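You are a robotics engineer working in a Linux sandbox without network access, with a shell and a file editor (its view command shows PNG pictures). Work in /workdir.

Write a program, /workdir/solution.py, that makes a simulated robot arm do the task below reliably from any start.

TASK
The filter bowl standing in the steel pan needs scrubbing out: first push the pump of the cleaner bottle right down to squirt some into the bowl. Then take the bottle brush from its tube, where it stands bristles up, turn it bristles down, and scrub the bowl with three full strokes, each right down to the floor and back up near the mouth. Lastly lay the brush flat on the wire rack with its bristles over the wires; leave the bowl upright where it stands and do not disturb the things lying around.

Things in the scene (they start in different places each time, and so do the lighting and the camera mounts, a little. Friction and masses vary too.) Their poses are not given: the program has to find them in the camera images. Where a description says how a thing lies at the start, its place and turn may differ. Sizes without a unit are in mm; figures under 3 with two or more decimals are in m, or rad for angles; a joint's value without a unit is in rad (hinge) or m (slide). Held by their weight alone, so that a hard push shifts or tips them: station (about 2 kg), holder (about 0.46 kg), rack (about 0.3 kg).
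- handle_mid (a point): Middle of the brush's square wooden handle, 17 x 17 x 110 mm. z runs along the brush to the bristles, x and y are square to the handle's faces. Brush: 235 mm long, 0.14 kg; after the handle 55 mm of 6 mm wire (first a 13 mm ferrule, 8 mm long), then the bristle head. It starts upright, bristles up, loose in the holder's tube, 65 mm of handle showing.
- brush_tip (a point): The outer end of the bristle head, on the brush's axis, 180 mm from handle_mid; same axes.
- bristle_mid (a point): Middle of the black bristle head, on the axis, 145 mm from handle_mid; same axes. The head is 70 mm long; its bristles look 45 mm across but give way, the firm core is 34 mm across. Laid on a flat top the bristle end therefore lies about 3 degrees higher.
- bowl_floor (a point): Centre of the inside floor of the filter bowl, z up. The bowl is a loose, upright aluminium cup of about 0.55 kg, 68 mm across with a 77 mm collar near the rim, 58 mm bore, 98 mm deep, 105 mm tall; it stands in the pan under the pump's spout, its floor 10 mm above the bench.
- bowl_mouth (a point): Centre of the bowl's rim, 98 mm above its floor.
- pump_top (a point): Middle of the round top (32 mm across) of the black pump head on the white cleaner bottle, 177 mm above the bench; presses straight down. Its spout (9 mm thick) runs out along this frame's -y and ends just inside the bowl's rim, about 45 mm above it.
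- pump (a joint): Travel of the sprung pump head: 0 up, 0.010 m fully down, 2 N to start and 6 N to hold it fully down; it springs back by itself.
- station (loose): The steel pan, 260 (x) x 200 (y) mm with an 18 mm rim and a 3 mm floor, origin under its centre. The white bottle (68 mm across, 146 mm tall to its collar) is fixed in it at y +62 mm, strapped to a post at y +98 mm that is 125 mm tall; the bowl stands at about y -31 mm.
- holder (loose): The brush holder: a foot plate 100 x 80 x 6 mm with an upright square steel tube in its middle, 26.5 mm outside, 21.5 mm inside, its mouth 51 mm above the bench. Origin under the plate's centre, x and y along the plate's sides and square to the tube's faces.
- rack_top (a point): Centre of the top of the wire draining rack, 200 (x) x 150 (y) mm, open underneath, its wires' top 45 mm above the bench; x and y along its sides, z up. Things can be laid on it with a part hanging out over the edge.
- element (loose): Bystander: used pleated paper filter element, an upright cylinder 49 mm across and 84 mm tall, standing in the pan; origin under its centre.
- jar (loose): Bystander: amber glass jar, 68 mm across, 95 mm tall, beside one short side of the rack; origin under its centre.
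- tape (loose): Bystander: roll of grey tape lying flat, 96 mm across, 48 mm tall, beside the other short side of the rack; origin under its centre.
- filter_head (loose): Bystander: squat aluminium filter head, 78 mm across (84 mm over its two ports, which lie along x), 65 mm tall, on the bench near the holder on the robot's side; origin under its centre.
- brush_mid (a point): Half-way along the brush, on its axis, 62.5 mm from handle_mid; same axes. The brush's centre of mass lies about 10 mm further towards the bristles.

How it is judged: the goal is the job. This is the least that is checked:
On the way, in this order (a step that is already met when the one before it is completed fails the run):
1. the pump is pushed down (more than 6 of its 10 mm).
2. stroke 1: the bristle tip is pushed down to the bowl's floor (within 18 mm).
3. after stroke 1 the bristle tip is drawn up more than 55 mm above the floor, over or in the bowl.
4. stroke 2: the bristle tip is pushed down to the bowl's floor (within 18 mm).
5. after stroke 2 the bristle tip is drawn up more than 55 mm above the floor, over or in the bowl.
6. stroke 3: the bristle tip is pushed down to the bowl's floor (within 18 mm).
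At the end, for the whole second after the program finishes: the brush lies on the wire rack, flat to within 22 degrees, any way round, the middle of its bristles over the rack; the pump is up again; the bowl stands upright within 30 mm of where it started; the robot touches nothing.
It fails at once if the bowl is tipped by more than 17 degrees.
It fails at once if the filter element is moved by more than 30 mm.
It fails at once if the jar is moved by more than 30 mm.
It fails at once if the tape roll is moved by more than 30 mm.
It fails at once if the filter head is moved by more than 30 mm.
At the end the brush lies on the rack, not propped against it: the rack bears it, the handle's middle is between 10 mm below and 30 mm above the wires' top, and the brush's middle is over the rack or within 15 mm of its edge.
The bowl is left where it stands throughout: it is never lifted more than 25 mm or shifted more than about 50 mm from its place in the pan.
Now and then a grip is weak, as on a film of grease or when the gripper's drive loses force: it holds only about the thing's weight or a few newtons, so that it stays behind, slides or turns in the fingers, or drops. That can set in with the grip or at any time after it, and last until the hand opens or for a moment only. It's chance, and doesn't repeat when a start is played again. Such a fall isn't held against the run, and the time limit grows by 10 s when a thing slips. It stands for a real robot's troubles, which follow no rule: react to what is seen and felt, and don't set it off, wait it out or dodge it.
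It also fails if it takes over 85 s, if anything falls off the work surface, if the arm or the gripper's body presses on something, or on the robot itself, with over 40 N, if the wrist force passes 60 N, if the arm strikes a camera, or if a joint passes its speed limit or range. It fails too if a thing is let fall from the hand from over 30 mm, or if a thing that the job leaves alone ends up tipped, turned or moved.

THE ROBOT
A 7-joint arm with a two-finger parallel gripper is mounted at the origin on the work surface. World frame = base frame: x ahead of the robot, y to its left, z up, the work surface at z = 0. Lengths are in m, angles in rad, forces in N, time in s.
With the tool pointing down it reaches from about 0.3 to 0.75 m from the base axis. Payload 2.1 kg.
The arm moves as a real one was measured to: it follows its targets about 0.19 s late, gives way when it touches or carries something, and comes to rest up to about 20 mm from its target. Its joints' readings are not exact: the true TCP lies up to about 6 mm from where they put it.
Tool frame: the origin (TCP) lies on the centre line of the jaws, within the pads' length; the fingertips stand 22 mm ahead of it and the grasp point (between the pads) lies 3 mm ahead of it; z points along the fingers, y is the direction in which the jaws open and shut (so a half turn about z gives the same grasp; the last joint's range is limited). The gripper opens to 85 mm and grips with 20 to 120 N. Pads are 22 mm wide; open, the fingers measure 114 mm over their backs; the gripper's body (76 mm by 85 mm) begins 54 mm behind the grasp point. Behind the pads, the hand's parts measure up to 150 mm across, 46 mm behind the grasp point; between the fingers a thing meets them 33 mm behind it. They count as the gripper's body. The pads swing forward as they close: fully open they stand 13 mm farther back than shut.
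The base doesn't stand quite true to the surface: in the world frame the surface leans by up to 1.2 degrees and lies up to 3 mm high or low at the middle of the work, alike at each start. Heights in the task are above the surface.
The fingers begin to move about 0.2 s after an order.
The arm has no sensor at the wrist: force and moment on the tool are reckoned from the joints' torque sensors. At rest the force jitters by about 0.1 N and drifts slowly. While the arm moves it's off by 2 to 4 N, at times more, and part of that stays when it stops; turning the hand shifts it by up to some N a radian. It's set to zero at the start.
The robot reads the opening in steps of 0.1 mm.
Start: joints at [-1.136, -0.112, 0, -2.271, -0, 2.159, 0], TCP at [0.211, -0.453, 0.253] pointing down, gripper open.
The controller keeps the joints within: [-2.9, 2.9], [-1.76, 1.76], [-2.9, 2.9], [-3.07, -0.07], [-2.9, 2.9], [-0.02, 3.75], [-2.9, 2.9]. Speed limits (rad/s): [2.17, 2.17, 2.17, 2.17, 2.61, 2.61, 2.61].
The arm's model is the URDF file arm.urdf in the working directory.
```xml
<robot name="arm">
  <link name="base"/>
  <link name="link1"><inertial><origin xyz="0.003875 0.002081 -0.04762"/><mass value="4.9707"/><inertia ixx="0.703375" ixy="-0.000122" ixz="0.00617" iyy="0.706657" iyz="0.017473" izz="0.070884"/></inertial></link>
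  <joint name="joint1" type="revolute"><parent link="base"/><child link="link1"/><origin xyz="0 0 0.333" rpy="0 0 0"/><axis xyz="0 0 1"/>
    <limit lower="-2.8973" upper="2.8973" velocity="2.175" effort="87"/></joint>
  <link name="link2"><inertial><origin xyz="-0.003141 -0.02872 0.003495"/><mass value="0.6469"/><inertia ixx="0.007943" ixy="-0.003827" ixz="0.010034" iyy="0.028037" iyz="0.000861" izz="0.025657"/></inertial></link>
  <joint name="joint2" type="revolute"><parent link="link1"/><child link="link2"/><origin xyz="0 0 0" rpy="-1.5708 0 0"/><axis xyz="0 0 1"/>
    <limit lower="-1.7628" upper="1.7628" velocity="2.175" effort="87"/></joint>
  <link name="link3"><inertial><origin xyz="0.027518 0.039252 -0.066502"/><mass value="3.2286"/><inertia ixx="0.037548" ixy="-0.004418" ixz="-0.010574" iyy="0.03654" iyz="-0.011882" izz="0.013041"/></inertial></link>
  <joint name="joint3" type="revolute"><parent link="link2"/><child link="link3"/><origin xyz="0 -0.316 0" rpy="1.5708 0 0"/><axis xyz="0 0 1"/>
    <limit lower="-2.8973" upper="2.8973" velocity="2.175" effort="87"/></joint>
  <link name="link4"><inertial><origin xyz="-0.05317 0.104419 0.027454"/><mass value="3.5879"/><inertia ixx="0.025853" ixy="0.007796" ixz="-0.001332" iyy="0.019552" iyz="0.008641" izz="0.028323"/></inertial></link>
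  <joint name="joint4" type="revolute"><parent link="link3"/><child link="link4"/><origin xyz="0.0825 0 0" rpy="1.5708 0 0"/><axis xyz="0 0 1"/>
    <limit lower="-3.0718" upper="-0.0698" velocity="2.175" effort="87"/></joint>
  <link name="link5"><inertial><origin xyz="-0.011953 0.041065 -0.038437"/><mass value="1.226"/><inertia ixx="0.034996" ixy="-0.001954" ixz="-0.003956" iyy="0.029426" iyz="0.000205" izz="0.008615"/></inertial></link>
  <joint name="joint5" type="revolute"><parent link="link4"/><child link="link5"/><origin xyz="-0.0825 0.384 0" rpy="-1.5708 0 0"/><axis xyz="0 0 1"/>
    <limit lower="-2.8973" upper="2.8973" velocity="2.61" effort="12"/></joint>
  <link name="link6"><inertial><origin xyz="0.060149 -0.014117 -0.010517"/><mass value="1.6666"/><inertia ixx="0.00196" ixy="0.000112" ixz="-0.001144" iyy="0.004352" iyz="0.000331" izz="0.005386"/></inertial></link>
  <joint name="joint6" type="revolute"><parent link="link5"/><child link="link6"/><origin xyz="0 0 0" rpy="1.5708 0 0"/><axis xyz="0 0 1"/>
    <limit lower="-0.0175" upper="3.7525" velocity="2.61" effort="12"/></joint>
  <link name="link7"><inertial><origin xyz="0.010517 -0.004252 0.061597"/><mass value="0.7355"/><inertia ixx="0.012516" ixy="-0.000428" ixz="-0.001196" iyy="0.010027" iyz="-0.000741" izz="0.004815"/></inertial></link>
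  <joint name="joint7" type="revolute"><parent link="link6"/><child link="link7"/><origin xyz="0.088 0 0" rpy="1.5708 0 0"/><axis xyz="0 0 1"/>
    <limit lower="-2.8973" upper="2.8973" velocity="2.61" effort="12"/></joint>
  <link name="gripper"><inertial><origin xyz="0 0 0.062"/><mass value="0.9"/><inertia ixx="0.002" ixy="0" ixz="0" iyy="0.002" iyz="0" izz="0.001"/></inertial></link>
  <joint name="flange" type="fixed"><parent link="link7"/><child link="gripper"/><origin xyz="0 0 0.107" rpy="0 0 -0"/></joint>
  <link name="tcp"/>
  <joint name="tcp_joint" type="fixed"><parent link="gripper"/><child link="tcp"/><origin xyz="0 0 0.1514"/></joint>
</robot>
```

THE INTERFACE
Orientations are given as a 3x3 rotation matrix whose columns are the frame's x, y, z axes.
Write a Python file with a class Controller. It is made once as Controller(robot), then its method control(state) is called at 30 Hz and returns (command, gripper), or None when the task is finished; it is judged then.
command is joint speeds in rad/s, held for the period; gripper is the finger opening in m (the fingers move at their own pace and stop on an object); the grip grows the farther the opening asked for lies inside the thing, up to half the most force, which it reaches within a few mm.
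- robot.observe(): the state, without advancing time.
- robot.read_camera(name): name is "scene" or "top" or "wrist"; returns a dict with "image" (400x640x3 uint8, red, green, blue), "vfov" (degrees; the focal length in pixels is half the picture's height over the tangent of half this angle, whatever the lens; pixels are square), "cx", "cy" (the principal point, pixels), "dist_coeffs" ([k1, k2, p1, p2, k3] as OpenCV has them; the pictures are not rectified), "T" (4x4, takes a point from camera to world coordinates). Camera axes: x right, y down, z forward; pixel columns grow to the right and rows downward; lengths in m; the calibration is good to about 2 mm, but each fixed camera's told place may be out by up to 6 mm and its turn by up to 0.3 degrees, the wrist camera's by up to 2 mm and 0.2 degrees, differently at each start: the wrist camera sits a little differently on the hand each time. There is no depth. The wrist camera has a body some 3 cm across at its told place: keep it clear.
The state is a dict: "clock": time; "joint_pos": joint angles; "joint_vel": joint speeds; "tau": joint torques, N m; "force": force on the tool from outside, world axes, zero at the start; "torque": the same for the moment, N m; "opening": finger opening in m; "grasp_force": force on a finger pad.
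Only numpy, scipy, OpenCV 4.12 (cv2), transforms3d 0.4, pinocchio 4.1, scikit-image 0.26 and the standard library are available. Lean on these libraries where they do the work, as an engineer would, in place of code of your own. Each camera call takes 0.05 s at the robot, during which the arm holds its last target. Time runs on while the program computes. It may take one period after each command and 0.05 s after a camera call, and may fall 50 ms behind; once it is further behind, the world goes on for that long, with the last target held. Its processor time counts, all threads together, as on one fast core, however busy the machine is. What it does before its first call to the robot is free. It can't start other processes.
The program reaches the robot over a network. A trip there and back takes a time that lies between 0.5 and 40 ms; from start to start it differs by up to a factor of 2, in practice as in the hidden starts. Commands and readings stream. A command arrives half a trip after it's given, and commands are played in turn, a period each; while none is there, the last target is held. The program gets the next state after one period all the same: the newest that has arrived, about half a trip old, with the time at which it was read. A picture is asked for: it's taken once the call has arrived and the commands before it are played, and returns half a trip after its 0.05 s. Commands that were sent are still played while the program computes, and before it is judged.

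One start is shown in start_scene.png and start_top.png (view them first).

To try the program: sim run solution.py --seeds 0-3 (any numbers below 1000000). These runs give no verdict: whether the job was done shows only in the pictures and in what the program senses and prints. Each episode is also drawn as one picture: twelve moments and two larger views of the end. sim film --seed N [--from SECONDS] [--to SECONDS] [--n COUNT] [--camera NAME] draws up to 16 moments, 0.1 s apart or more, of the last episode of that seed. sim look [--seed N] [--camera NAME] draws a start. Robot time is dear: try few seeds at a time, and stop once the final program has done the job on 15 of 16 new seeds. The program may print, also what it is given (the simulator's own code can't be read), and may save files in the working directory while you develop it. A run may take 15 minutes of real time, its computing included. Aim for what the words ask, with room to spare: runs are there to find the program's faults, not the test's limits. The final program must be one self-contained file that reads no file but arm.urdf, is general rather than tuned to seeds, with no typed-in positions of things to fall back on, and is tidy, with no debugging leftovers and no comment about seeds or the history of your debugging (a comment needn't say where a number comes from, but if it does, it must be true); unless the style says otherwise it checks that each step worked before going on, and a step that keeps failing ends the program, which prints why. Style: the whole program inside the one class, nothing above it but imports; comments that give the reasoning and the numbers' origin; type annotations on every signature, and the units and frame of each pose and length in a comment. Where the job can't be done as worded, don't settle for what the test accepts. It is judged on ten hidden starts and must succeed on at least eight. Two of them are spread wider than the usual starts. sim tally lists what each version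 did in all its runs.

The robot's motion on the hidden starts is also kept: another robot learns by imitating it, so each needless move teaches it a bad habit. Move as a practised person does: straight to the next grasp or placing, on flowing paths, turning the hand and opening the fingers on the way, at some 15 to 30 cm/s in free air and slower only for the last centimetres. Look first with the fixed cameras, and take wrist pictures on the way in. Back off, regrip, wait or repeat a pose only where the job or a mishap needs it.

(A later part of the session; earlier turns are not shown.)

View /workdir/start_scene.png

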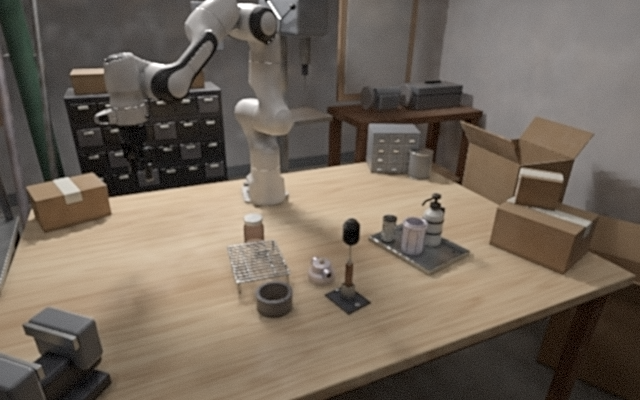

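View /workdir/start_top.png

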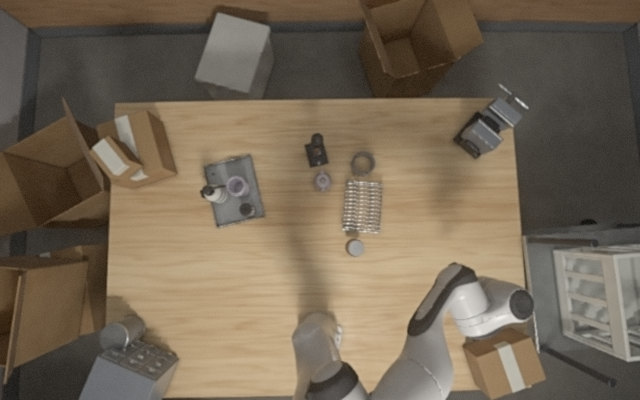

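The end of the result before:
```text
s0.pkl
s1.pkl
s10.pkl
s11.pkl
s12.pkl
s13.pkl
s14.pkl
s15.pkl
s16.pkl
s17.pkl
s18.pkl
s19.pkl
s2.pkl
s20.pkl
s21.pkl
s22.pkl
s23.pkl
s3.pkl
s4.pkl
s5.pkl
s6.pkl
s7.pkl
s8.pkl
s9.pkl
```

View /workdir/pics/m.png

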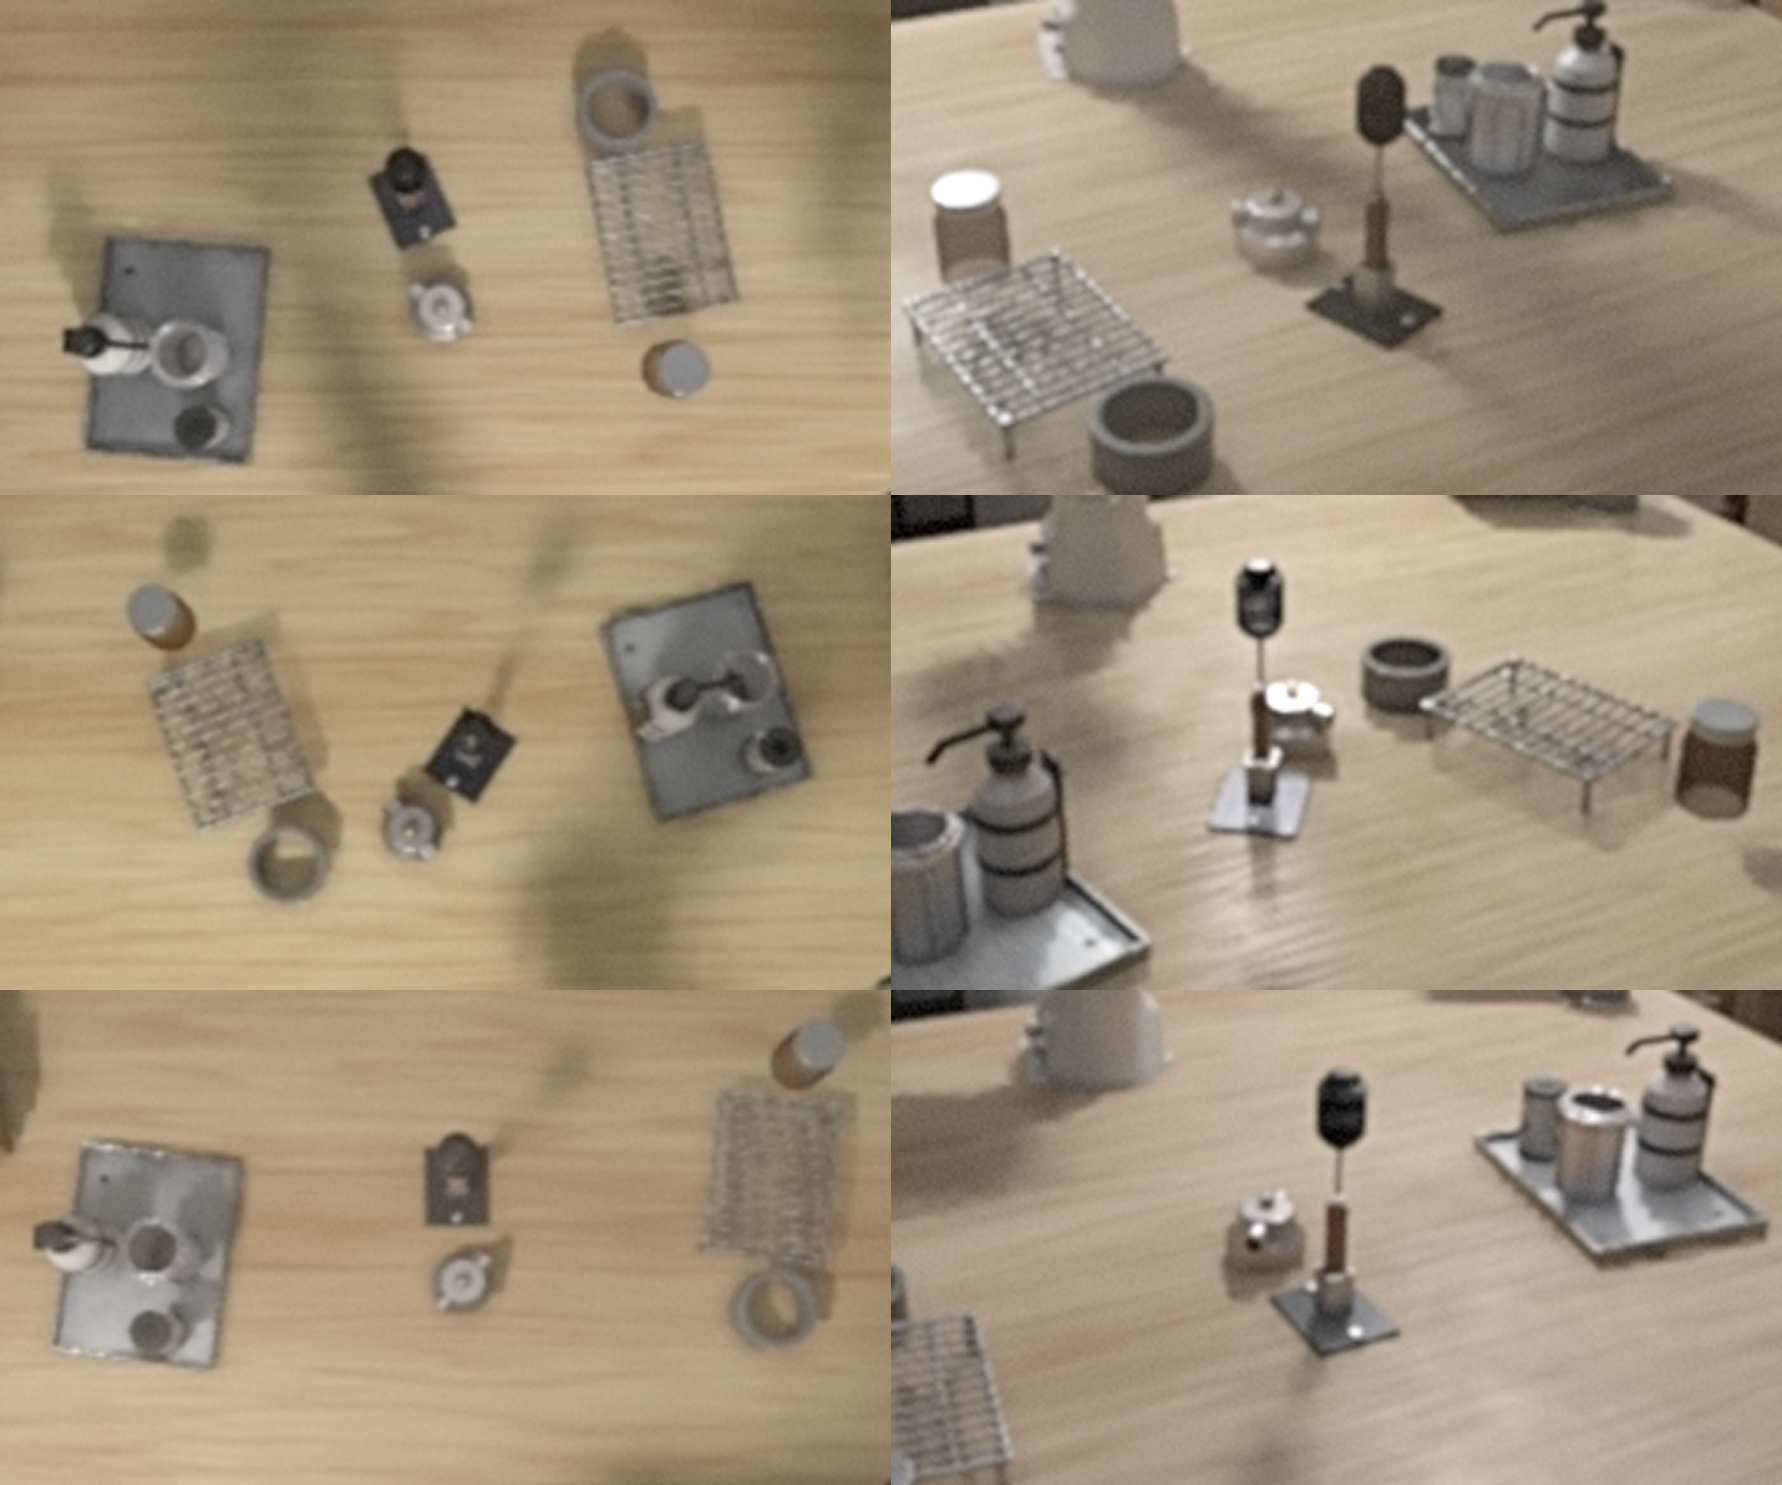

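```bash
cd /workdir; python -c "
import cv2,numpy as np,pickle,pinocchio as pin
np.set_printoptions(precision=4,suppress=True)
I=[]
for s in range(24):
    d=pickle.load(open(f'data/s{s}.pkl','rb'))
    print(s,d['scene']['T'][:3,3],round(d['scene']['vfov'],1),d['top']['T'][:3,3],d['wrist']['T'][:3,3],d['state']['joint_pos'])
    I.append(cv2.resize(d['scene']['image'],(400,250)))
cv2.imwrite('pics/m.png',np.vstack([np.hstack(I[r*4:r*4+4]) for r in range(6)])[...,::-1])
m=pin.buildModelFromUrdf('arm.urdf');D=m.createData();pin.framesForwardKinematics(m,D,d['state']['joint_pos'])
print(np.linalg.inv(D.oMf[m.getFrameId('tcp')].homogeneous)@d['wrist']['T'])
"
```

View /workdir/pics/m.png

```text
0 [ 1.5174 -0.4739  0.7163] 50.8 [0.4148 0.0011 1.3048] [ 0.1865 -0.3812  0.3719] [-1.136  -0.1061  0.     -2.2701 -0.      2.1593  0.    ]
1 [ 1.5197 -0.4956  0.6781] 50.8 [0.3975 0.0118 1.326 ] [ 0.1865 -0.3812  0.3719] [-1.136  -0.1061  0.     -2.2702  0.      2.1594 -0.    ]
2 [ 1.5365 -0.4679  0.7018] 50.8 [0.409  0.0287 1.3311] [ 0.1865 -0.3812  0.3719] [-1.136  -0.1061  0.     -2.2701 -0.      2.1594  0.    ]
3 [ 1.5358 -0.4833  0.7032] 50.8 [0.4221 0.012  1.3319] [ 0.1865 -0.3812  0.3719] [-1.136  -0.1061 -0.     -2.2701  0.      2.1594  0.    ]
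4 [ 1.5333 -0.4582  0.7027] 50.8 [ 0.3986 -0.0013  1.3294] [ 0.1865 -0.3812  0.3719] [-1.136  -0.1061  0.     -2.2701  0.      2.1594 -0.    ]
5 [ 1.5236 -0.4862  0.7022] 50.8 [0.4074 0.0235 1.3169] [ 0.1865 -0.3812  0.3719] [-1.136  -0.1061  0.     -2.2702  0.      2.1593 -0.0001]
6 [ 1.519  -0.4798  0.7089] 50.8 [ 0.4346 -0.0024  1.3191] [ 0.1865 -0.3812  0.3719] [-1.136  -0.1061  0.     -2.2701 -0.      2.1594 -0.    ]
7 [ 1.5112 -0.4913  0.6775] 50.8 [0.3942 0.0022 1.3101] [ 0.1865 -0.3812  0.3719] [-1.136  -0.1061  0.     -2.2702  0.      2.1593 -0.    ]
8 [ 1.5502 -0.475   0.6766] 50.8 [0.4294 0.0202 1.3214] [ 0.1865 -0.3812  0.3719] [-1.136  -0.1061 -0.     -2.2701  0.      2.1594  0.    ]
9 [ 1.5246 -0.4671  0.6889] 50.8 [0.408  0.0111 1.3306] [ 0.1865 -0.3812  0.3719] [-1.136  -0.1061  0.     -2.2701 -0.      2.1594  0.    ]
10 [ 1.5204 -0.4691  0.7004] 50.8 [0.4345 0.0021 1.3359] [ 0.1865 -0.3812  0.3719] [-1.136  -0.1061  0.     -2.2701  0.      2.1593 -0.    ]
11 [ 1.512  -0.4576  0.7013] 50.8 [0.4046 0.0037 1.3365] [ 0.1865 -0.3812  0.3719] [-1.136  -0.1061 -0.     -2.2702  0.      2.1594 -0.    ]
12 [ 1.5238 -0.4682  0.7119] 50.8 [0.417  0.0183 1.3189] [ 0.1865 -0.3812  0.3719] [-1.136  -0.1061 -0.     -2.2701  0.      2.1594  0.0001]
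13 [ 1.5414 -0.4729  0.7054] 50.8 [0.4319 0.0089 1.3322] [ 0.1865 -0.3812  0.3719] [-1.136  -0.1061  0.     -2.2701  0.      2.1594 -0.    ]
14 [ 1.5359 -0.4843  0.6954] 50.8 [0.4287 0.0113 1.3231] [ 0.1865 -0.3812  0.3719] [-1.136  -0.1061 -0.0001 -2.2701  0.0001  2.1594  0.    ]
15 [ 1.519  -0.4988  0.688 ] 50.8 [0.405  0.0157 1.3312] [ 0.1865 -0.3812  0.3719] [-1.136  -0.1061 -0.     -2.2701 -0.      2.1594  0.    ]
16 [ 1.5414 -0.4775  0.6885] 50.8 [ 0.4085 -0.0109  1.3281] [ 0.1865 -0.3812  0.3719] [-1.136  -0.1061  0.     -2.2702  0.      2.1594  0.    ]
17 [ 1.5301 -0.4892  0.7014] 50.8 [0.4354 0.0234 1.3156] [ 0.1865 -0.3812  0.3719] [-1.136  -0.1061 -0.     -2.2701  0.      2.1594  0.    ]
18 [ 1.5294 -0.4707  0.682 ] 50.8 [ 0.4182 -0.0056  1.329 ] [ 0.1865 -0.3812  0.3719] [-1.136  -0.1061 -0.     -2.2702 -0.      2.1594  0.    ]
19 [ 1.5459 -0.4801  0.6917] 50.8 [0.4311 0.004  1.3247] [ 0.1865 -0.3812  0.3719] [-1.136  -0.1061 -0.     -2.2701  0.      2.1594  0.    ]
20 [ 1.5296 -0.489   0.7175] 50.8 [0.43   0.0286 1.3317] [ 0.1865 -0.3812  0.3719] [-1.136  -0.1061  0.     -2.2702 -0.      2.1594 -0.    ]
21 [ 1.5185 -0.4935  0.717 ] 50.8 [0.4293 0.0278 1.3154] [ 0.1865 -0.3812  0.3719] [-1.136  -0.1061  0.     -2.2702  0.      2.1594  0.    ]
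22 [ 1.5296 -0.4579  0.7097] 50.8 [ 0.4018 -0.0006  1.3033] [ 0.1865 -0.3812  0.3719] [-1.136  -0.1061  0.     -2.2702 -0.      2.1594  0.    ]
23 [ 1.5235 -0.4699  0.6923] 50.8 [0.4204 0.0153 1.3386] [ 0.1865 -0.3812  0.3719] [-1.136  -0.1061 -0.     -2.2702  0.      2.1594  0.    ]
[[-0.0007  0.9538  0.3004 -0.0761]
 [-1.     -0.0005 -0.0007 -0.0086]
 [-0.0005 -0.3004  0.9538 -0.1206]
 [ 0.      0.      0.      1.    ]]
```

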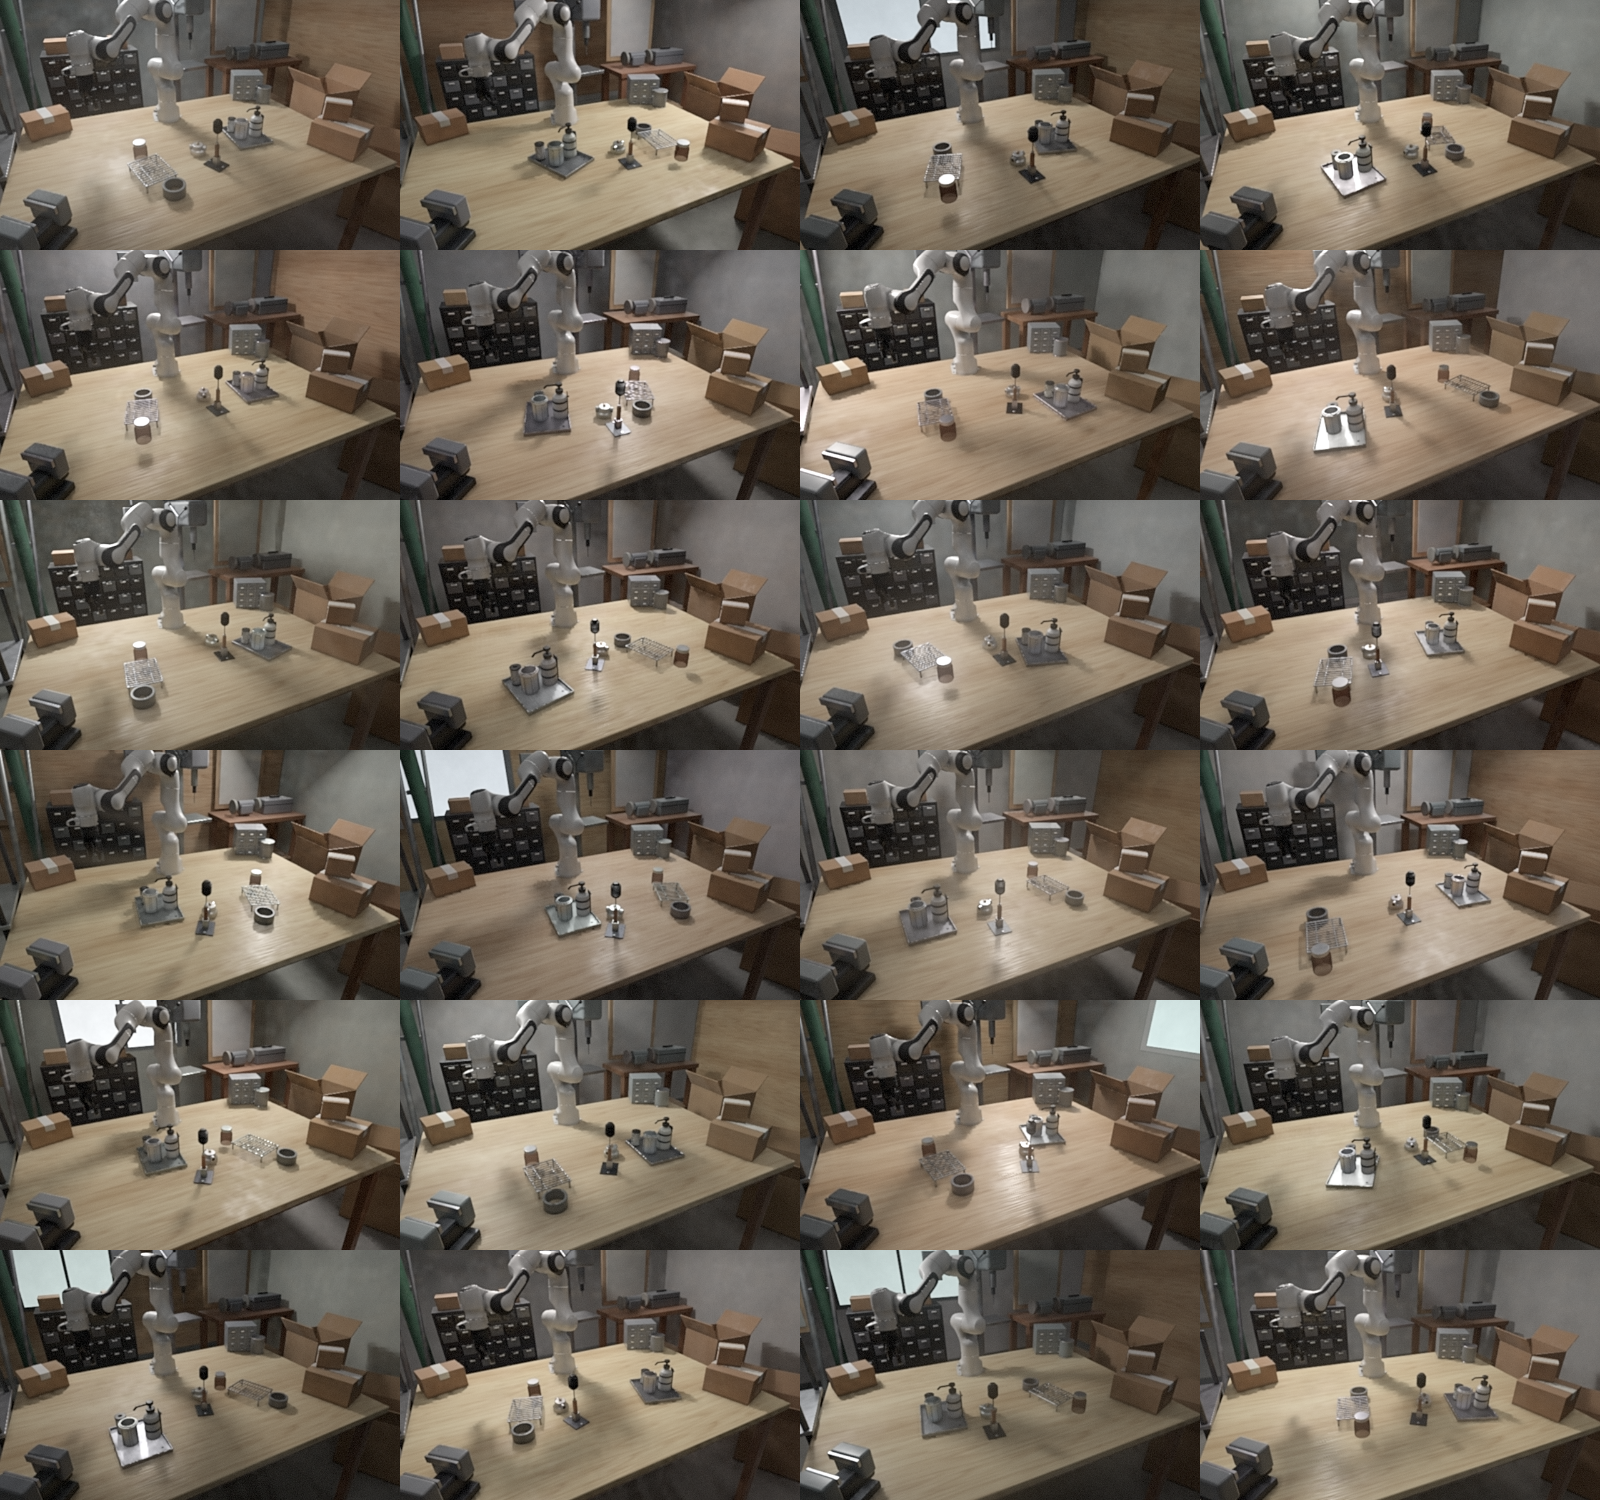

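```bash
cd /workdir; cat > dev/f.py <<'E'
import cv2,numpy as np,pickle
def proj(c,P):
    T=c['T'];p=(P-T[:3,3])@T[:3,:3];x=p[...,:2]/p[...,2:]
    f=200/np.tan(np.radians(c['vfov'])/2)
    return x*(1+c['dist_coeffs'][0]*(x**2).sum(-1,keepdims=True))*f+[c['cx'],c['cy']]
rows=[]
for s in (0,6,15,16,19,22):
    c=pickle.load(open(f'data/s{s}.pkl','rb'))['top']
    X,Y=np.meshgrid(np.arange(.9,.15,-.003),np.arange(.7,-.7,-.003),indexing='ij')
    uv=proj(c,np.stack([X,Y,X*0+.02],-1)).astype('f')
    im=cv2.remap(c['image'],uv,None,cv2.INTER_LINEAR)
    L=np.log(im.astype('f')+4)
    ch=L[...,0]-L[...,2]; g=1-ch/np.median(ch)
    l=L.mean(-1); hf=cv2.GaussianBlur(np.abs(l-cv2.GaussianBlur(l,(0,0),2)),(0,0),2)
    v=lambda a:cv2.cvtColor(np.clip(a*255,0,255).astype('u1'),cv2.COLOR_GRAY2BGR)
    rows.append(np.hstack([im[...,::-1],v(g*.7+.2),v(hf*10)]))
cv2.imwrite('pics/m.png',np.vstack(rows))
E
python dev/f.py
```

View /workdir/pics/m.png

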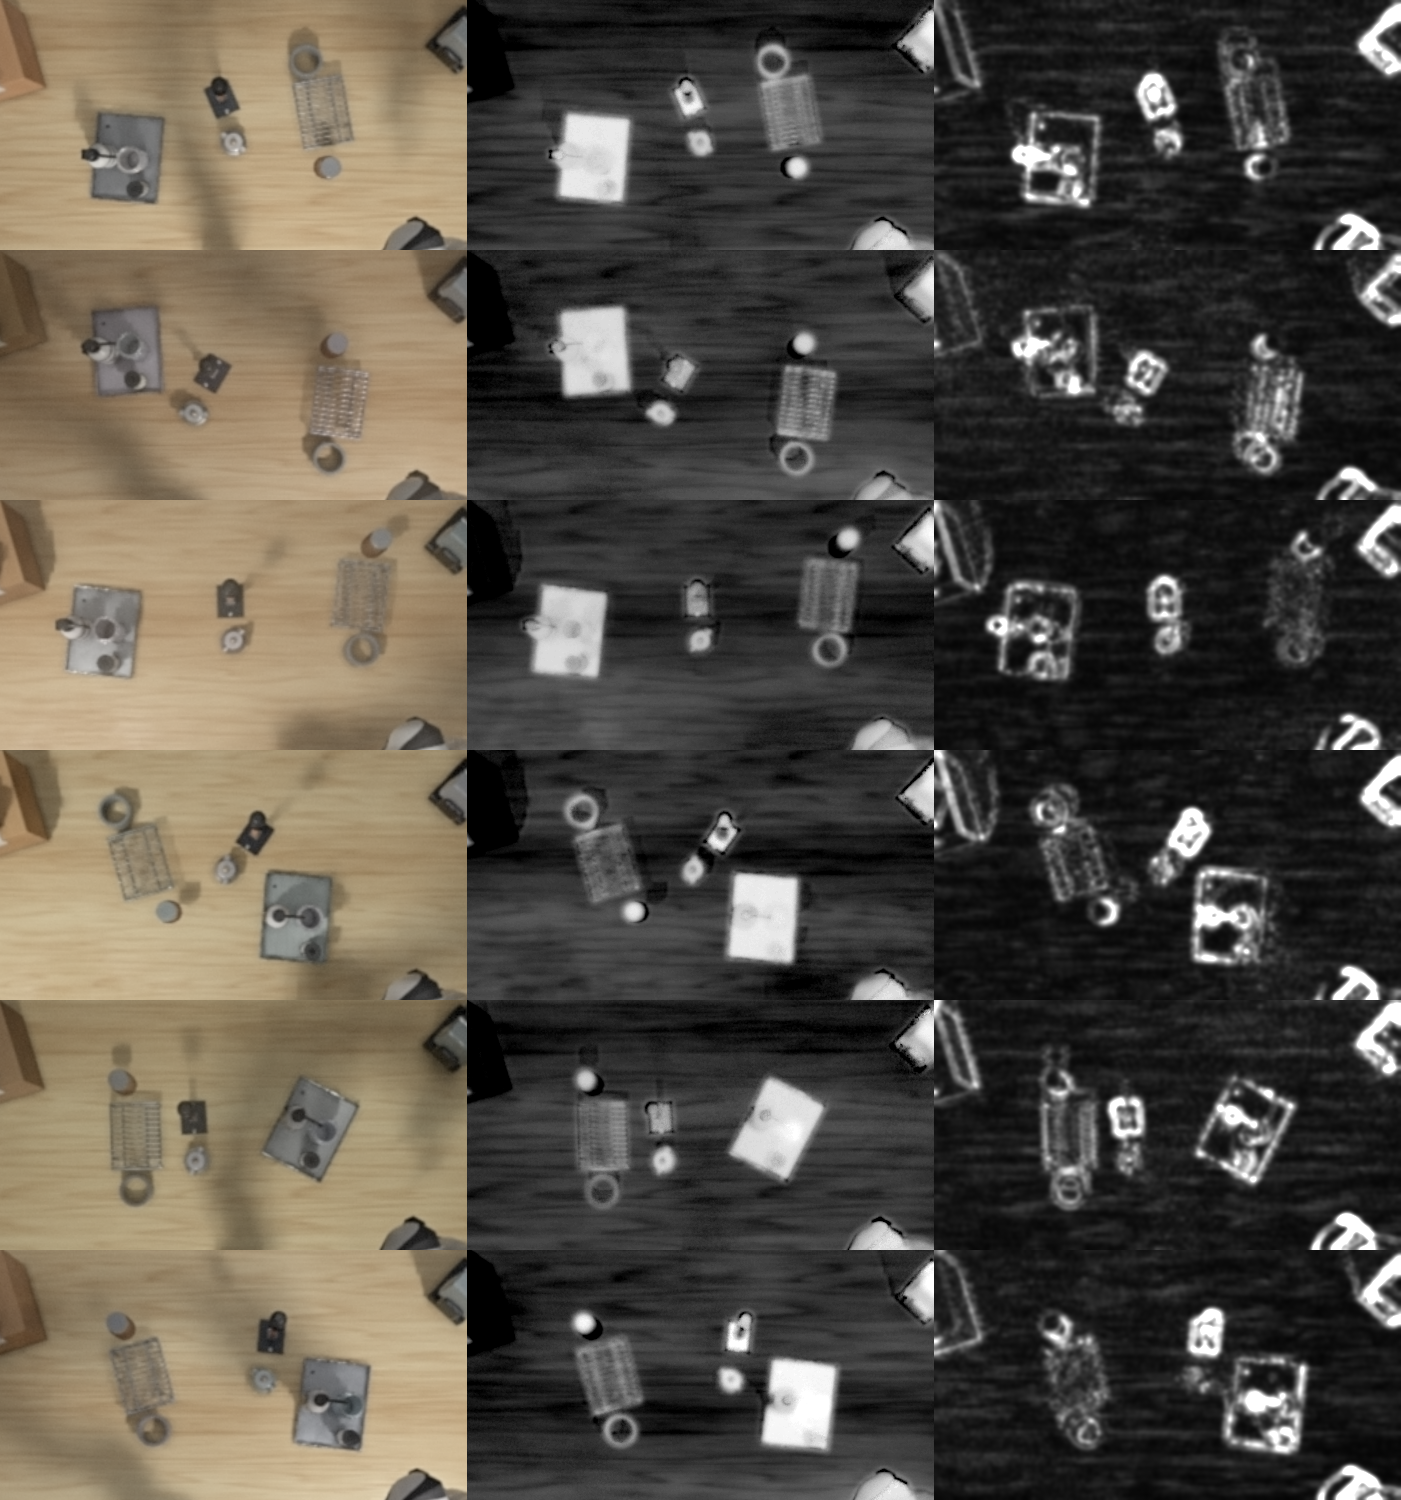

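```bash
cd /workdir; cat > dev/sv.py <<'E'
import cv2,numpy as np,pickle,time
cv2.setNumThreads(1)
def proj(c,P):
    T=c['T'];p=(P-T[:3,3])@T[:3,:3];x=p[...,:2]/p[...,2:]
    f=200/np.tan(np.radians(c['vfov'])/2)
    return x*(1+c['dist_coeffs'][0]*(x**2).sum(-1,keepdims=True))*f+[c['cx'],c['cy']]
def rot(a): return np.array([[np.cos(a),-np.sin(a)],[np.sin(a),np.cos(a)]])
def boxd(P,pose,half): return (np.abs((P-pose[:2])@rot(pose[2]))-half).max(-1)
def match(c,feat,z,sdf,reach,centre,span,yaws,allowed=None,step=.005,band=.014):
    def grid(h): 
        return np.stack(np.meshgrid(*[np.arange(-round(a/step),round(a/step)+1)*step for a in h],indexing='ij'),-1)
    K=grid((reach+band,)*2); n=len(K)//2
    G=grid(np.array(span)+n*step)+centre
    m=cv2.remap(feat,proj(c,np.dstack([G,np.full(G.shape[:2],z)])).astype('f'),None,cv2.INTER_LINEAR)
    G=G[n:-n,n:-n]; ok=True if allowed is None else allowed(G)
    best=(-9,None)
    for a in yaws:
        d=sdf(K@rot(a)); i=np.clip(.5-d/step,0,1); o=np.clip(.5-(d-band)/step,0,1)-i; i=i*np.where(d>-band,1,.3)
        s=np.where(ok,cv2.matchTemplate(m,(i/i.sum()-o/o.sum()).astype('f'),cv2.TM_CCORR),-9)
        k=np.unravel_index(s.argmax(),s.shape)
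        if s[k]>best[0]: best=(s[k],np.r_[G[k],a])
    return best
def find_box(c,feat,z,half,allowed):
    sdf=lambda P:(np.abs(P)-half).max(-1); r=np.hypot(*half)
    s,p=match(c,feat,z,sdf,r,(.52,0),(.3,.55),np.radians(np.arange(-90,90,10)),allowed,.007)
    return match(c,feat,z,sdf,r,p[:2],(.01,.01),p[2]+np.radians(np.arange(-8,8.1,1)),None,.0025)
def find_disc(c,feat,z,ro,ri,centre,span,allowed):
    sdf=lambda P:np.maximum(np.linalg.norm(P,axis=-1)-ro,ri-np.linalg.norm(P,axis=-1))
    return match(c,feat,z,sdf,ro,centre,(span,span),[0],allowed,.003)
def survey(c):
    L=np.log(c['image'].astype('f')+4)
    X,Y=np.meshgrid(np.linspace(.3,.75,30),np.linspace(-.5,.5,60)); u,v=proj(c,np.stack([X,Y,0*X],-1)).astype(int).reshape(-1,2).T
    ch=L[...,0]-L[...,2]; grey=np.clip(1-ch/np.median(ch[v,u]),-.1,1)
    l=L.mean(-1); dark=np.clip(np.median(l[v,u])-l,0,.9)
    R=lambda G,p:np.linalg.norm(G-p[:2],axis=-1)
    reach=lambda G:(R(G,np.zeros(2))>.3)&(R(G,np.zeros(2))<.85)
    o={};sc={}
    sc['station'],st=find_box(c,grey,.014,np.array([.13,.1]),reach)
    free=lambda G,m:reach(G)&(boxd(G,st,[.13,.1])>m)
    sc['holder'],ho=find_box(c,dark,.006,np.array([.05,.04]),lambda G:free(G,.03))
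    sc['rack'],ra=find_box(c,np.minimum(grey,.35),.045,np.array([.1,.075]),lambda G:free(G,.07)&(R(G,ho)>.11))
    loc=lambda G,p:(G-p[:2])@rot(p[2])
    side=lambda G:(np.abs(loc(G,ra)[...,0])>.125)&(np.abs(loc(G,ra)[...,1])<.08)&(R(G,ho)>.07)
    sc['tape'],ta=find_disc(c,grey,.046,.048,.034,ra[:2],.22,side)
    sc['jar'],ja=find_disc(c,grey,.095,.03,-1,ra[:2],.22,lambda G:side(G)&(R(G,ta)>.2))
    sc['head'],he=find_disc(c,grey,.045,.034,-1,ho[:2],.2,lambda G:(R(G,ho)>.075)&(boxd(G,st,[.13,.1])>.03)&(R(G,ja)>.06)&(R(G,ta)>.07)&(R(G,np.zeros(2))<np.hypot(*ho[:2])))
    sc['el'],el=find_disc(c,dark,.087,.024,-1,st[:2],.15,lambda G:(boxd(G,st,[.13,.1])<-.02)&(np.abs(loc(G,st)[...,0])>.055))
    return dict(station=st,holder=ho,rack=ra,tape=ta,jar=ja,head=he,el=el),sc
if __name__=='__main__':
    np.set_printoptions(precision=3,suppress=True,linewidth=200)
    I=[];A={}
    for s in range(24):
        c=pickle.load(open(f'data/s{s}.pkl','rb'))['top']
        t=time.process_time();o,sc=survey(c);t=time.process_time()-t;A[s]=o
        lo=lambda a,b:(o[a][:2]-o[b][:2])@rot(o[b][2])
        print(s,round(t,2),o['station'],o['holder'],o['rack'],lo('el','station'),lo('head','holder'),lo('jar','rack'),lo('tape','rack'),np.round(list(sc.values()),2))
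        im=cv2.resize(c['image'],None,fx=2,fy=2)
        for k,h,z in(('station',(.13,.1),.018),('holder',(.05,.04),.006),('rack',(.1,.075),.045),('tape',.048,.048),('jar',.034,.095),('head',.039,.05),('el',.0245,.087)):
            a=np.linspace(0,6.28,20)
            P=np.array([[1,1],[1,-1],[-1,-1],[-1,1]])*h if np.ndim(h) else h*np.c_[np.cos(a),np.sin(a)]
            P=P@rot(o[k][2]).T+o[k][:2]
            cv2.polylines(im,[(proj(c,np.c_[P,np.full(len(P),z)])*2+.5).round().astype('i4')],True,(255,0,0))
        I.append(cv2.resize(im[210:570,320:980],None,fx=.7,fy=.7,interpolation=cv2.INTER_AREA))
    pickle.dump(A,open('data/layouts.pkl','wb'))
    cv2.imwrite('pics/m.png',np.vstack([np.hstack(I[r*4:r*4+4]) for r in range(6)])[...,::-1])
E
python dev/sv.py
```

View /workdir/pics/m.png

```text
0 0.14 [ 0.427  0.322 -0.087] [0.609 0.037 0.436] [ 0.557 -0.261  0.209] [-0.086 -0.047] [-0.14   0.026] [-0.158  0.021] [0.16  0.015] [0.61 0.55 0.16 0.33 0.64 0.48 0.44]
1 0.12 [ 0.433 -0.173  0.471] [ 0.604  0.119 -0.052] [ 0.511  0.357 -0.087] [-0.09  -0.052] [-0.126 -0.004] [0.166 0.03 ] [-0.156 -0.002] [0.69 0.54 0.17 0.27 0.59 0.52 0.44]
2 0.12 [ 0.501  0.29  -0.314] [0.718 0.04  0.052] [ 0.527 -0.305 -0.367] [-0.087 -0.044] [-0.123 -0.003] [0.172 0.037] [-0.171 -0.03 ] [0.63 0.56 0.23 0.29 0.63 0.49 0.38]
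3 0.11 [ 0.557 -0.283  0.175] [0.66  0.035 0.035] [ 0.45   0.224 -0.262] [-0.082 -0.031] [-0.135 -0.001] [-0.16  -0.006] [0.168 0.045] [0.62 0.48 0.13 0.39 0.56 0.47 0.4 ]
4 0.12 [ 0.436  0.357 -0.105] [0.539 0.082 0.07 ] [ 0.436 -0.271 -0.262] [-0.079 -0.057] [-0.13  -0.006] [0.178 0.007] [-0.168  0.002] [0.6  0.63 0.2  0.31 0.63 0.48 0.45]
5 0.11 [ 0.474 -0.262 -0.262] [ 0.686  0.    -0.035] [ 0.464  0.234 -0.384] [-0.085 -0.032] [-0.123 -0.01 ] [-0.167  0.02 ] [ 0.172 -0.002] [0.67 0.55 0.19 0.32 0.61 0.51 0.48]
6 0.12 [0.597 0.322 0.07 ] [ 0.534  0.068 -0.489] [ 0.446 -0.31  -0.14 ] [-0.089 -0.027] [-0.131 -0.015] [0.161 0.041] [-0.168  0.007] [0.61 0.44 0.2  0.28 0.56 0.5  0.46]
7 0.12 [ 0.553 -0.332 -0.297] [ 0.52  -0.07  -0.297] [0.518 0.364 0.175] [-0.081 -0.031] [-0.129  0.001] [-0.16  -0.008] [ 0.156 -0.015] [0.65 0.62 0.16 0.34 0.59 0.52 0.49]
8 0.13 [0.499 0.346 0.244] [ 0.499  0.112 -0.07 ] [ 0.52  -0.317 -0.105] [-0.083 -0.035] [-0.141 -0.007] [-0.158  0.011] [ 0.165 -0.016] [0.67 0.55 0.2  0.37 0.7  0.53 0.58]
9 0.12 [ 0.602 -0.327  0.244] [ 0.541 -0.028 -0.611] [0.569 0.264 0.297] [-0.084 -0.05 ] [-0.119  0.008] [0.164 0.034] [-0.171 -0.017] [0.63 0.64 0.22 0.22 0.56 0.4  0.43]
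10 0.14 [ 0.567  0.203 -0.314] [0.553 0.007 0.035] [ 0.417 -0.336  0.262] [-0.081 -0.052] [-0.135 -0.01 ] [0.172 0.004] [-0.164 -0.043] [0.64 0.51 0.15 0.28 0.74 0.46 0.39]
11 0.13 [ 0.436  0.247 -0.244] [ 0.543 -0.143 -0.122] [ 0.522 -0.332 -0.279] [-0.086 -0.028] [-0.135 -0.008] [0.157 0.039] [-0.174 -0.003] [0.57 0.53 0.2  0.32 0.65 0.48 0.41]
12 0.15 [ 0.42  -0.203 -0.087] [ 0.653 -0.052 -0.576] [ 0.548  0.31  -0.314] [-0.08  -0.052] [-0.121  0.004] [-0.171  0.03 ] [ 0.167 -0.028] [0.7  0.52 0.26 0.34 0.61 0.52 0.47]
13 0.14 [ 0.506 -0.164  0.017] [ 0.698 -0.021 -0.559] [ 0.555  0.385 -0.401] [-0.09  -0.025] [-0.119 -0.014] [-0.171 -0.027] [0.17  0.007] [0.68 0.39 0.21 0.28 0.59 0.55 0.44]
14 0.14 [ 0.504 -0.359  0.035] [ 0.667 -0.07  -0.035] [0.457 0.325 0.192] [-0.085 -0.018] [-0.15  -0.014] [-0.177  0.05 ] [0.17  0.025] [0.69 0.58 0.23 0.4  0.68 0.6  0.47]
15 0.13 [ 0.506  0.395 -0.122] [0.602 0.009 0.035] [ 0.613 -0.376 -0.14 ] [-0.092 -0.041] [-0.123 -0.002] [ 0.154 -0.021] [-0.163 -0.026] [0.54 0.43 0.2  0.28 0.59 0.45 0.29]
16 0.15 [ 0.399 -0.189 -0.087] [ 0.648 -0.066 -0.593] [0.56  0.276 0.279] [-0.092 -0.044] [-0.141  0.01 ] [-0.162 -0.041] [0.165 0.031] [0.72 0.56 0.15 0.32 0.58 0.5  0.34]
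17 0.13 [ 0.541  0.29  -0.052] [ 0.599 -0.003 -0.611] [ 0.56  -0.292  0.105] [-0.081 -0.058] [-0.126 -0.008] [-0.152 -0.014] [ 0.169 -0.027] [0.61 0.53 0.23 0.22 0.61 0.59 0.42]
18 0.13 [ 0.37   0.308 -0.244] [ 0.63   0.082 -0.349] [ 0.487 -0.298  0.14 ] [-0.093 -0.023] [-0.128  0.001] [-0.158 -0.005] [0.167 0.025] [0.63 0.54 0.19 0.35 0.72 0.54 0.43]
19 0.15 [ 0.515 -0.234 -0.471] [0.55  0.123 0.105] [0.494 0.28  0.017] [-0.088 -0.032] [-0.13  -0.001] [0.154 0.045] [-0.165  0.012] [0.6  0.59 0.15 0.17 0.52 0.5  0.46]
20 0.14 [ 0.62  -0.343  0.017] [ 0.539  0.007 -0.297] [0.518 0.291 0.401] [-0.094 -0.049] [-0.127 -0.004] [-0.167 -0.033] [0.163 0.009] [0.63 0.51 0.23 0.27 0.69 0.54 0.33]
21 0.14 [ 0.518  0.348 -0.297] [ 0.576 -0.144  0.297] [ 0.408 -0.334 -0.314] [-0.099 -0.024] [-0.134  0.013] [-0.171  0.03 ] [0.17  0.002] [0.51 0.44 0.2  0.31 0.61 0.41 0.31]
22 0.14 [ 0.439 -0.298 -0.122] [ 0.644 -0.115 -0.105] [0.52  0.273 0.297] [-0.094 -0.048] [-0.137  0.01 ] [0.157 0.012] [-0.163  0.009] [0.68 0.52 0.19 0.33 0.65 0.58 0.55]
23 0.14 [ 0.583  0.327 -0.297] [ 0.59   0.033 -0.541] [ 0.433 -0.245 -0.244] [-0.084 -0.032] [-0.152  0.014] [0.164 0.038] [-0.168  0.029] [0.66 0.58 0.23 0.2  0.63 0.54 0.46]
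```

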